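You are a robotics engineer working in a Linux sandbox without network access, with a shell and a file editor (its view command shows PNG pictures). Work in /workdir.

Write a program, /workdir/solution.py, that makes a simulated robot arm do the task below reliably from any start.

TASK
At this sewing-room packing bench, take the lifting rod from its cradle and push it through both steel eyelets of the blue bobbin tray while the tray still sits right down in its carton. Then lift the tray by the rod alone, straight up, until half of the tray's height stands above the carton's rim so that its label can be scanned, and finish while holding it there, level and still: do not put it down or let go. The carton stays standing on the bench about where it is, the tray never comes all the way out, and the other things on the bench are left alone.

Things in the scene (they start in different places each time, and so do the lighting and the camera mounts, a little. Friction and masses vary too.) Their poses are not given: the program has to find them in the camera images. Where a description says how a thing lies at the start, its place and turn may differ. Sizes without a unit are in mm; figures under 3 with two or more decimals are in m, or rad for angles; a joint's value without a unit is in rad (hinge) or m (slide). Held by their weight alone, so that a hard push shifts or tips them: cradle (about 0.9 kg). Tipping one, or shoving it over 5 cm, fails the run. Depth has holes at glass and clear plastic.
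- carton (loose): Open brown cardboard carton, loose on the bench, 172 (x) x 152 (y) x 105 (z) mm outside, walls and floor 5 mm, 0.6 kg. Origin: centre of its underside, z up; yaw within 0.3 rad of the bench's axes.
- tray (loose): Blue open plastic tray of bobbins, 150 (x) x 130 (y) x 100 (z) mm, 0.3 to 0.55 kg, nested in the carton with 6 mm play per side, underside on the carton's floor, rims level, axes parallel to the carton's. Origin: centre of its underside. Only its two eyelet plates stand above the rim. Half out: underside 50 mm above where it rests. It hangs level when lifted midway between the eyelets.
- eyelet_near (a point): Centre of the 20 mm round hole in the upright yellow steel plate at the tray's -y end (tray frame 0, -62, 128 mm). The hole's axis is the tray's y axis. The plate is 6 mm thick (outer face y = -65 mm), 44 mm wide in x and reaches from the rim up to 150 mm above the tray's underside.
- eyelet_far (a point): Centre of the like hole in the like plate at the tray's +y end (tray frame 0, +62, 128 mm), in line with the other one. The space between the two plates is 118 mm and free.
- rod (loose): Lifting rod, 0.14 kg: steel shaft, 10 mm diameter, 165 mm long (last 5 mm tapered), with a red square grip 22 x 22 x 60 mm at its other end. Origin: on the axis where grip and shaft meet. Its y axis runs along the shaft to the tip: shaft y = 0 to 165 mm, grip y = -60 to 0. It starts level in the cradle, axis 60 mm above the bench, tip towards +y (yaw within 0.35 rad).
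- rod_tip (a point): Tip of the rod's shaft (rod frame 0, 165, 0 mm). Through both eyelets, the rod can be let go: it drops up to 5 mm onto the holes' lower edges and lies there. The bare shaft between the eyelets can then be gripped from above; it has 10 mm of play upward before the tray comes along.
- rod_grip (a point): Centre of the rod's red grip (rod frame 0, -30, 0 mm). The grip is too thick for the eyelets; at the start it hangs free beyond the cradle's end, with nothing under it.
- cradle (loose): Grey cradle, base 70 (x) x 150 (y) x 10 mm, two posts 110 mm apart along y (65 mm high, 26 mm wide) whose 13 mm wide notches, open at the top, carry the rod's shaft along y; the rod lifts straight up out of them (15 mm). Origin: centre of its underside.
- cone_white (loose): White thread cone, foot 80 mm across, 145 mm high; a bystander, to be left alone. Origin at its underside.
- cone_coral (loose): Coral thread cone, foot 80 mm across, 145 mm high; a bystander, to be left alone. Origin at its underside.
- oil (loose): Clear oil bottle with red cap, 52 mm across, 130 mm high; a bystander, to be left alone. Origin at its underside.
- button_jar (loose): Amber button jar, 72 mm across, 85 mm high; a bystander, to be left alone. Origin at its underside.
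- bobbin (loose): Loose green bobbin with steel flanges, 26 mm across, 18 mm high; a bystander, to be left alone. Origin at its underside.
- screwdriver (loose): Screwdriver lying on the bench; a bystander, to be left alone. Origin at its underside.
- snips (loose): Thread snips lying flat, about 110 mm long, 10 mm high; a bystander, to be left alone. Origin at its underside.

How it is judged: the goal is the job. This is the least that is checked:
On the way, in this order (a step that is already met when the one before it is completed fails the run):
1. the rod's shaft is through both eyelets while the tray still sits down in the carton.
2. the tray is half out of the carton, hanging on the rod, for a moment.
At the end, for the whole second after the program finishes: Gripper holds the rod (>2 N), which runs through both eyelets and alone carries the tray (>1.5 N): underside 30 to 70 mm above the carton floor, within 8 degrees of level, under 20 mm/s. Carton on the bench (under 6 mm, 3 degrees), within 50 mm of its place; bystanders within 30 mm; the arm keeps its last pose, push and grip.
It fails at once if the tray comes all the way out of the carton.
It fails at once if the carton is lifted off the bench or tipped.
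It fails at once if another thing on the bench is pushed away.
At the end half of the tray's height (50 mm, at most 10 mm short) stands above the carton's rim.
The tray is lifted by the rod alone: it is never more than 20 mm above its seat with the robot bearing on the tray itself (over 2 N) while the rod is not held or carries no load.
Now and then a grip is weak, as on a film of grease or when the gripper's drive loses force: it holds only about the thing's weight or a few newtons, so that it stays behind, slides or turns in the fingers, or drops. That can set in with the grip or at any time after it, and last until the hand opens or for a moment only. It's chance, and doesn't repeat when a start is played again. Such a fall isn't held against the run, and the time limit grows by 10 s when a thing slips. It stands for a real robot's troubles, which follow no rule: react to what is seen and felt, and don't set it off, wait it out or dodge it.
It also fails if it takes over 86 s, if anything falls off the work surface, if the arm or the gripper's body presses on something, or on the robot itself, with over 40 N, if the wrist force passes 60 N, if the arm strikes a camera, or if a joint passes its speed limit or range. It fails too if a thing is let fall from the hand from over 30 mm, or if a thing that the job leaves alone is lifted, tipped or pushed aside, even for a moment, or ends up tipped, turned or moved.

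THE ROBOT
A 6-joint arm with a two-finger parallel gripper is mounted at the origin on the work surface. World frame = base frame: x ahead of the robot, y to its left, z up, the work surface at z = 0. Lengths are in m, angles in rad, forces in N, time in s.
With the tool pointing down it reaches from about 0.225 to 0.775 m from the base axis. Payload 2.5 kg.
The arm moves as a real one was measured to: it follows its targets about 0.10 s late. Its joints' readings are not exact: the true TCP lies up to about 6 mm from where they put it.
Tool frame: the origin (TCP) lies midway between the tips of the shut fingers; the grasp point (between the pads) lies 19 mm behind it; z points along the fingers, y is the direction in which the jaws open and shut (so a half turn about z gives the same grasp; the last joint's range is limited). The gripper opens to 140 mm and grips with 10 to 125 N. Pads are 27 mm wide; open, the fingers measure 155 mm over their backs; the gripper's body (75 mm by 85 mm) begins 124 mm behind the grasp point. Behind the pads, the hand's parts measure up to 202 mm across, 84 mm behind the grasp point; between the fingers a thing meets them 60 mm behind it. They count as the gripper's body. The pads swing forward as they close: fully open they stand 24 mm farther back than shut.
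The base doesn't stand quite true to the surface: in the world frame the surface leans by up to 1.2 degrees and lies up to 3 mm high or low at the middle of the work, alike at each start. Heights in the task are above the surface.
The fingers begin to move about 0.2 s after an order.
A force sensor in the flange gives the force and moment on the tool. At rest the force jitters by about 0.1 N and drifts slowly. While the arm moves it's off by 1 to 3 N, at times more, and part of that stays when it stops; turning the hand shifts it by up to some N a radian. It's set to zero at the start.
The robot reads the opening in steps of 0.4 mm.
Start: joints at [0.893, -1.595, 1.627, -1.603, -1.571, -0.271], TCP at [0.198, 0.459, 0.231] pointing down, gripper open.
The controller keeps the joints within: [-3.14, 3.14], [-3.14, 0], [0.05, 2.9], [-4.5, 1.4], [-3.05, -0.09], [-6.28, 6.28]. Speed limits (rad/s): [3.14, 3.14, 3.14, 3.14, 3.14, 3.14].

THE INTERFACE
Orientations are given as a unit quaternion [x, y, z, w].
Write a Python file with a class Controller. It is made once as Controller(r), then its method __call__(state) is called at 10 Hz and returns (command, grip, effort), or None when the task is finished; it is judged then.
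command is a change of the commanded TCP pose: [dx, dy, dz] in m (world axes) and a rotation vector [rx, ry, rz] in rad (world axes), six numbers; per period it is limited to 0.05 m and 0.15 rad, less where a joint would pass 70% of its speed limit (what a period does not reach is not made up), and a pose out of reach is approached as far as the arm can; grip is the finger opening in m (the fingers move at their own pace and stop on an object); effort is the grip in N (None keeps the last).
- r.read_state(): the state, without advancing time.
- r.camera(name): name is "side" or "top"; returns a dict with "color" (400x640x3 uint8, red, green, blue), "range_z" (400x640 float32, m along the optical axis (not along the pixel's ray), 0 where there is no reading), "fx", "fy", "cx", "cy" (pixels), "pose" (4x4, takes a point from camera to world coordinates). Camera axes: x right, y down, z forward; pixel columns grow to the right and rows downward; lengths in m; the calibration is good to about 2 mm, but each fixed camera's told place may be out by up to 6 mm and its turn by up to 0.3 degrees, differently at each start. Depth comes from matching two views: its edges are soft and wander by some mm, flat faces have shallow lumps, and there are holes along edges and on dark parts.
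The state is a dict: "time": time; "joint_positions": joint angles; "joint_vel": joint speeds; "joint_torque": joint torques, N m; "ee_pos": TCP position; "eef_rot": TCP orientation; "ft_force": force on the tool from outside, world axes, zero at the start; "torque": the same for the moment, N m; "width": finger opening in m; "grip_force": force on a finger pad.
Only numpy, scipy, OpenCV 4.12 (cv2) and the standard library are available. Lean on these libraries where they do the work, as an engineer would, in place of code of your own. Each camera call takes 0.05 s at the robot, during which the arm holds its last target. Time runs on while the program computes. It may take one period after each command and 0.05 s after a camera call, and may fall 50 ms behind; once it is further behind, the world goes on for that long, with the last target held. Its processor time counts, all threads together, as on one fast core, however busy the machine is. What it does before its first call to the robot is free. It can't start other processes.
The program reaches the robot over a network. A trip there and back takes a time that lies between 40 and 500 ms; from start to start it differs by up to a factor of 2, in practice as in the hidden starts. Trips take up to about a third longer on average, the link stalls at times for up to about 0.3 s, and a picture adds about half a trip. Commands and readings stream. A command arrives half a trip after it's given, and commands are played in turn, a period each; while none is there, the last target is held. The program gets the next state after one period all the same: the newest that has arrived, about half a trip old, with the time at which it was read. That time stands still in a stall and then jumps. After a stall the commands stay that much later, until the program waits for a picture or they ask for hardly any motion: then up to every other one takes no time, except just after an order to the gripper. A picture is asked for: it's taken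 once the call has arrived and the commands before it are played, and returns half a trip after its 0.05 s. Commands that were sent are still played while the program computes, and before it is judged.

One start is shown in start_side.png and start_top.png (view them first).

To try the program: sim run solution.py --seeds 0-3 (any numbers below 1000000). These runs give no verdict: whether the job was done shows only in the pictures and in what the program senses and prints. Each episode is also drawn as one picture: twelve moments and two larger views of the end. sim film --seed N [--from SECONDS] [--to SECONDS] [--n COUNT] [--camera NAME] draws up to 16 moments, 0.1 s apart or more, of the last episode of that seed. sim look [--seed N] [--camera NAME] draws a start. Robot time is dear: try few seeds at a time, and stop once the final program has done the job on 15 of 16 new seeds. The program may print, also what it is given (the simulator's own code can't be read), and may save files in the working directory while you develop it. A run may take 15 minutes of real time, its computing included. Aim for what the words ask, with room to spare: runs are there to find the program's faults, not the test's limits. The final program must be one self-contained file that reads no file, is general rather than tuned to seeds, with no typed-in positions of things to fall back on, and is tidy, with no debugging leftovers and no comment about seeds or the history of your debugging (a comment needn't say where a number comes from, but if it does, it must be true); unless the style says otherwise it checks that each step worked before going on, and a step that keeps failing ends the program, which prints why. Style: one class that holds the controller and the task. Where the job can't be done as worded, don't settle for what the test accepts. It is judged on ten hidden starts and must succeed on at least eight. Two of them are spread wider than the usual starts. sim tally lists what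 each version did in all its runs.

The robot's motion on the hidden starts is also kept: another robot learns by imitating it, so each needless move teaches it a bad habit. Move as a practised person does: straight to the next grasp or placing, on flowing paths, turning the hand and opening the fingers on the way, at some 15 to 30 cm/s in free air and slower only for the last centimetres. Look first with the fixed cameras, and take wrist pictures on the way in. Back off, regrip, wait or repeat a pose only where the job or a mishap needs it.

View /workdir/start_side.png

View /workdir/start_top.png

```bash
cd /workdir; ls -la; sim --help; sim run --help; sim film --help; sim look --help; nproc; python3 -V
```

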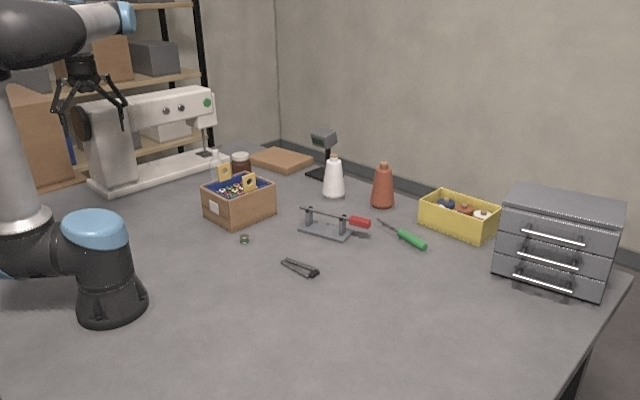

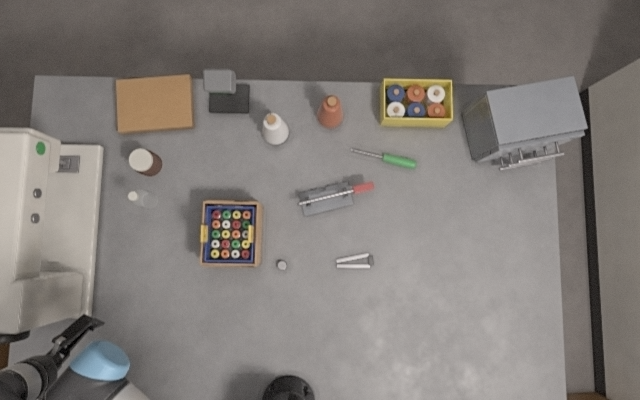

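```text
total 640
drwxr-xr-x  3 agent agent   4096 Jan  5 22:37 .
drwxr-xr-x 23 root  root    4096 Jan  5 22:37 ..
drwxr-xr-x  2 agent agent   4096 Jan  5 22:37 pics
-rw-r--r--  1 agent agent 329273 Jan  1  1970 start_side.png
-rw-r--r--  1 agent agent 311118 Jan  1  1970 start_top.png
usage: sim [-h] {run,look,film,tally} ...

positional arguments:
  {run,look,film,tally}

options:
  -h, --help            show this help message and exit
usage: sim run [-h] [--seeds SEEDS] [--film] program

positional arguments:
  program

options:
  -h, --help     show this help message and exit
  --seeds SEEDS
  --film
usage: sim film [-h] [--seed SEED] [--from START] [--to STOP] [--n N]
                [--camera CAMERA]

options:
  -h, --help       show this help message and exit
  --seed SEED
  --from START
  --to STOP
  --n N
  --camera CAMERA
usage: sim look [-h] [--seed SEED] [--camera CAMERA]

options:
  -h, --help       show this help message and exit
  --seed SEED
  --camera CAMERA
4
Python 3.13.15
```

```bash
cd /workdir; mkdir -p data; cat > grab.py <<'E'
import numpy as np, pickle, os, time
class Controller:
    def __init__(s,r):
        s.r=r
    def __call__(s,st):
        d={'st':st}
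        for k in range(2):
          for n in ('top','side'):
            d[n+str(k)]=s.r.camera(n); print(n,s.r.read_state()['time'])
        f='data/g_%d.pkl'%(time.time()*1000)
        pickle.dump(d,open(f,'wb')); print(f,st)
        for n in ('top0','side0'): print({k:v for k,v in d[n].items() if k not in('color','range_z')})
        return None
E
sim run grab.py --seeds 0-5; ls data pics; python3 -c "import matplotlib,cv2,scipy;print('ok')"
```

```text
seed 0: ran (2.52 s)
  peaks (forces smoothed over 0.04 s; joint_speed as a share of its limit): {'wrist_N': 0.02, 'joint_speed': 0.0}
  printed:
    top 0.2167
    side 0.55
    top 0.825
    side 1.1417
    data/g_1799188709505.pkl {'time': 0.0, 'joint_positions': array([ 0.892692, -1.5945  ,  1.627212, -1.6035  , -1.5708  , -0.27132 ]), 'joint_vel': array([ 0.0008687 , -0.00092448, -0.003354  , -0.00054088, -0.00277887,
            0.00033374]), 'joint_torque': array([-6.77261159e-02, -2.17275978e+01, -2.37610758e+01, -2.71991534e+00,
            1.32860861e-03,  1.29993119e-02]), 'ee_pos': array([0.19783469, 0.45920123, 0.23119296]), 'eef_rot': array([ 8.35361632e-01,  5.49700777e-01, -3.40259975e-06,  3.02147351e-06]), 'ft_force': array([0., 0., 0.]), 'torque': array([-6.57360591e-05, -9.24927352e-04,  5.59498174e-04]), 'grip_force': 0.0, 'width': 0.13986}
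    {'fx': 440.1281769777562, 'fy': 440.1281769777562, 'cx': 319.44893896728564, 'cy': 191.9857802055034, 'pose': array([[-0.00728897, -0.99313834,  0.1167181 ,  0.45578993],
           [-0.99978208,  0.00495444, -0.02027915, -0.0448055 ],
           [ 0.01956173, -0.11684048, -0.99295803,  1.2888381 ],
           [ 0.        ,  0.        ,  0.        ,  1.        ]])}
    {'fx': 468.9989343185354, 'fy': 468.9989343185354, 'cx': 317.34721450034107, 'cy': 197.9234792972057, 'pose': array([[ 0.69343218, -0.28706732,  0.66086623, -0.2856176 ],
           [-0.72028143, -0.29987715,  0.62551448, -0.90521116],
           [ 0.01861391, -0.90976153, -0.41471372,  0.65187912],
           [ 0.        ,  0.        ,  0.        ,  1.        ]])}
seed 1: ran (2.44 s)
  peaks (forces smoothed over 0.04 s; joint_speed as a share of its limit): {'wrist_N': 0.02, 'joint_speed': 0.0}
  printed:
    top 0.1917
    side 0.5
    top 0.7917
    side 1.0667
    data/g_1799188709682.pkl {'time': 0.0, 'joint_positions': array([ 0.892704, -1.5945  ,  1.6272  , -1.603512, -1.5708  , -0.271296]), 'joint_vel': array([-0.00094137,  0.00035149, -0.00296794,  0.00043956,  0.00225799,
            0.00261763]), 'joint_torque': array([ -0.06070255, -21.77006931, -23.74504557,  -2.71510539,
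             0.03711913,   0.03020512]), 'ee_pos': array([0.19783445, 0.45921015, 0.23120006]), 'eef_rot': array([ 8.35364930e-01,  5.49695765e-01,  8.02287750e-06, -6.47213290e-07]), 'ft_force': array([0., 0., 0.]), 'torque': array([0.01072043, 0.00714654, 0.00403958]), 'grip_force': 0.0, 'width': 0.13986}
    {'fx': 440.1281769777562, 'fy': 440.1281769777562, 'cx': 319.44893896728564, 'cy': 191.9857802055034, 'pose': array([[-0.02000847, -0.99190357,  0.1254072 ,  0.43837326],
           [-0.99969772,  0.01805596, -0.01668679, -0.03385972],
           [ 0.01428734, -0.12570317, -0.99196501,  1.30978058],
           [ 0.        ,  0.        ,  0.        ,  1.        ]])}
    {'fx': 468.9989343185354, 'fy': 468.9989343185354, 'cx': 317.34721450034107, 'cy': 197.9234792972057, 'pose': array([[ 0.68239211, -0.3194652 ,  0.65748231, -0.2859901 ],
           [-0.7308513 , -0.28088602,  0.62206062, -0.89062828],
           [-0.01404913, -0.90501107, -0.42515596,  0.66604227],
           [ 0.        ,  0.        ,  0.        ,  1.        ]])}
seed 2: ran (2.78 s)
  peaks (forces smoothed over 0.04 s; joint_speed as a share of its limit): {'wrist_N': 0.02, 'joint_speed': 0.0}
  printed:
    top 0.2583
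    side 0.6333
    top 1.0083
    side 1.3833
    data/g_1799188709699.pkl {'time': 0.0, 'joint_positions': array([ 0.892716, -1.5945  ,  1.627212, -1.6035  , -1.570812, -0.271284]), 'joint_vel': array([-0.00126778, -0.00128275,  0.00093176,  0.0014929 ,  0.00098968,
           -0.00159093]), 'joint_torque': array([-6.76097632e-02, -2.17986191e+01, -2.37623415e+01, -2.72056101e+00,
            4.26749063e-03, -2.32866524e-02]), 'ee_pos': array([0.19782688, 0.45920339, 0.23119296]), 'eef_rot': array([ 8.35364930e-01,  5.49695765e-01, -1.56806653e-06,  8.73426501e-06]), 'ft_force': array([0., 0., 0.]), 'torque': array([-0.00016457,  0.00155744,  0.00117446]), 'grip_force': 0.0, 'width': 0.13986}
    {'fx': 440.1281769777562, 'fy': 440.1281769777562, 'cx': 319.44893896728564, 'cy': 191.9857802055034, 'pose': array([[ 0.01466609, -0.99250752,  0.12130015,  0.4498245 ],
           [-0.99896015, -0.01978167, -0.0410767 , -0.01681317],
           [ 0.04316845, -0.12057159, -0.99176559,  1.31473916],
           [ 0.        ,  0.        ,  0.        ,  1.        ]])}
    {'fx': 468.9989343185354, 'fy': 468.9989343185354, 'cx': 317.34721450034107, 'cy': 197.9234792972057, 'pose': array([[ 0.67969536, -0.30609024,  0.66657556, -0.28962421],
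           [-0.7332132 , -0.30869786,  0.60589111, -0.88631088],
           [ 0.0203131 , -0.90056338, -0.43424991,  0.68774128],
           [ 0.        ,  0.        ,  0.        ,  1.        ]])}
seed 3: ran (2.36 s)
  peaks (forces smoothed over 0.04 s; joint_speed as a share of its limit): {'wrist_N': 0.02, 'joint_speed': 0.0}
  printed:
    top 0.1917
    side 0.45
    top 0.7083
    side 0.9917
    data/g_1799188709450.pkl {'time': 0.0, 'joint_positions': array([ 0.892704, -1.5945  ,  1.6272  , -1.6035  , -1.570788, -0.271296]), 'joint_vel': array([-0.00169885,  0.00119789, -0.0004463 ,  0.00201395, -0.00111344,
           -0.00097624]), 'joint_torque': array([-9.47178646e-02, -2.18465856e+01, -2.37696382e+01, -2.68422429e+00,
            1.95512795e-02, -4.60081115e-03]), 'ee_pos': array([0.19782865, 0.45920952, 0.23119886]), 'eef_rot': array([ 8.35364930e-01,  5.49695765e-01,  4.75792047e-07, -4.52555070e-06]), 'ft_force': array([0., 0., 0.]), 'torque': array([-0.0084396 ,  0.00132187,  0.00643372]), 'grip_force': 0.0, 'width': 0.13986}
    {'fx': 440.1281769777562, 'fy': 440.1281769777562, 'cx': 319.44893896728564, 'cy': 191.9857802055034, 'pose': array([[ 0.02333559, -0.99546013,  0.09227446,  0.46285861],
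           [-0.99967385, -0.0241926 , -0.00817982, -0.03359309],
           [ 0.01037504, -0.09205348, -0.99570001,  1.31589243],
           [ 0.        ,  0.        ,  0.        ,  1.        ]])}
    {'fx': 468.9989343185354, 'fy': 468.9989343185354, 'cx': 317.34721450034107, 'cy': 197.9234792972057, 'pose': array([[ 0.68029647, -0.28650408,  0.67461999, -0.30606892],
           [-0.73256812, -0.29499357,  0.6134515 , -0.88134745],
           [ 0.0232522 , -0.91153399, -0.41056684,  0.65223766],
           [ 0.        ,  0.        ,  0.        ,  1.        ]])}
seed 4: ran (2.32 s)
  peaks (forces smoothed over 0.04 s; joint_speed as a share of its limit): {'wrist_N': 0.02, 'joint_speed': 0.0}
  printed:
    top 0.1917
    side 0.4417
    top 0.6833
    side 0.9583
    data/g_1799188713122.pkl {'time': 0.0, 'joint_positions': array([ 0.892704, -1.5945  ,  1.6272  , -1.603488, -1.5708  , -0.271296]), 'joint_vel': array([-0.00072628,  0.0005099 , -0.00147727, -0.00061987, -0.00180446,
            0.00095637]), 'joint_torque': array([-7.32582006e-02, -2.18237491e+01, -2.37697833e+01, -2.70771696e+00,
           -2.46979568e-02, -1.76798322e-02]), 'ee_pos': array([0.19782928, 0.45920372, 0.23119766]), 'eef_rot': array([ 8.35364930e-01,  5.49695765e-01, -3.40254537e-06,  3.02153475e-06]), 'ft_force': array([0., 0., 0.]), 'torque': array([ 0.00149712, -0.00280011,  0.01310315]), 'grip_force': 0.0, 'width': 0.13986}
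    {'fx': 440.1281769777562, 'fy': 440.1281769777562, 'cx': 319.44893896728564, 'cy': 191.9857802055034, 'pose': array([[ 0.01193862, -0.99172649,  0.12781253,  0.43944423],
           [-0.99992   , -0.01237488, -0.00261972, -0.04690037],
           [ 0.00417971, -0.12777103, -0.99179488,  1.31339723],
           [ 0.        ,  0.        ,  0.        ,  1.        ]])}
    {'fx': 468.9989343185354, 'fy': 468.9989343185354, 'cx': 317.34721450034107, 'cy': 197.9234792972057, 'pose': array([[ 0.71202336, -0.29766835,  0.63593734, -0.27029415],
           [-0.7020902 , -0.31420147,  0.63902018, -0.91750927],
           [ 0.00959636, -0.90148266, -0.43270881,  0.68099849],
           [ 0.        ,  0.        ,  0.        ,  1.        ]])}
seed 5: ran (2.28 s)
  peaks (forces smoothed over 0.04 s; joint_speed as a share of its limit): {'wrist_N': 0.02, 'joint_speed': 0.0}
  printed:
    top 0.1833
    side 0.425
    top 0.675
    side 0.9167
    data/g_1799188713076.pkl {'time': 0.0, 'joint_positions': array([ 0.892704, -1.5945  ,  1.6272  , -1.603512, -1.570788, -0.27132 ]), 'joint_vel': array([ 0.00027105,  0.00265254, -0.00200886, -0.00178772,  0.00021037,
            0.00029259]), 'joint_torque': array([-7.00545107e-02, -2.18831104e+01, -2.38022241e+01, -2.69278882e+00,
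           -3.33908656e-02,  1.51227552e-02]), 'ee_pos': array([0.19783124, 0.45921274, 0.23120006]), 'eef_rot': array([ 8.35358333e-01,  5.49705789e-01,  6.18857980e-06, -6.35985046e-06]), 'ft_force': array([0., 0., 0.]), 'torque': array([-0.01261035, -0.0044352 , -0.00107584]), 'grip_force': 0.0, 'width': 0.13986}
    {'fx': 440.1281769777562, 'fy': 440.1281769777562, 'cx': 319.44893896728564, 'cy': 191.9857802055034, 'pose': array([[-0.01604235, -0.99354054,  0.11233805,  0.44828798],
           [-0.99929249,  0.01210915, -0.03560739, -0.02217771],
           [ 0.03401707, -0.1128298 , -0.99303186,  1.30059099],
           [ 0.        ,  0.        ,  0.        ,  1.        ]])}
    {'fx': 468.9989343185354, 'fy': 468.9989343185354, 'cx': 317.34721450034107, 'cy': 197.9234792972057, 'pose': array([[ 0.67815866, -0.30946262,  0.66658361, -0.30294153],
           [-0.73476193, -0.26696048,  0.623584  , -0.89384135],
           [-0.01502446, -0.91266916, -0.40842291,  0.67161749],
           [ 0.        ,  0.        ,  0.        ,  1.        ]])}
6 run
data:
g_1799188709450.pkl
g_1799188709505.pkl
g_1799188709682.pkl
g_1799188709699.pkl
g_1799188713076.pkl
g_1799188713122.pkl

pics:
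Traceback (most recent call last):
  File "<string>", line 1, in <module>
    import matplotlib,cv2,scipy;print('ok')
    ^^^^^^^^^^^^^^^^^^^^^^^^^^^
ModuleNotFoundError: No module named 'matplotlib'
```

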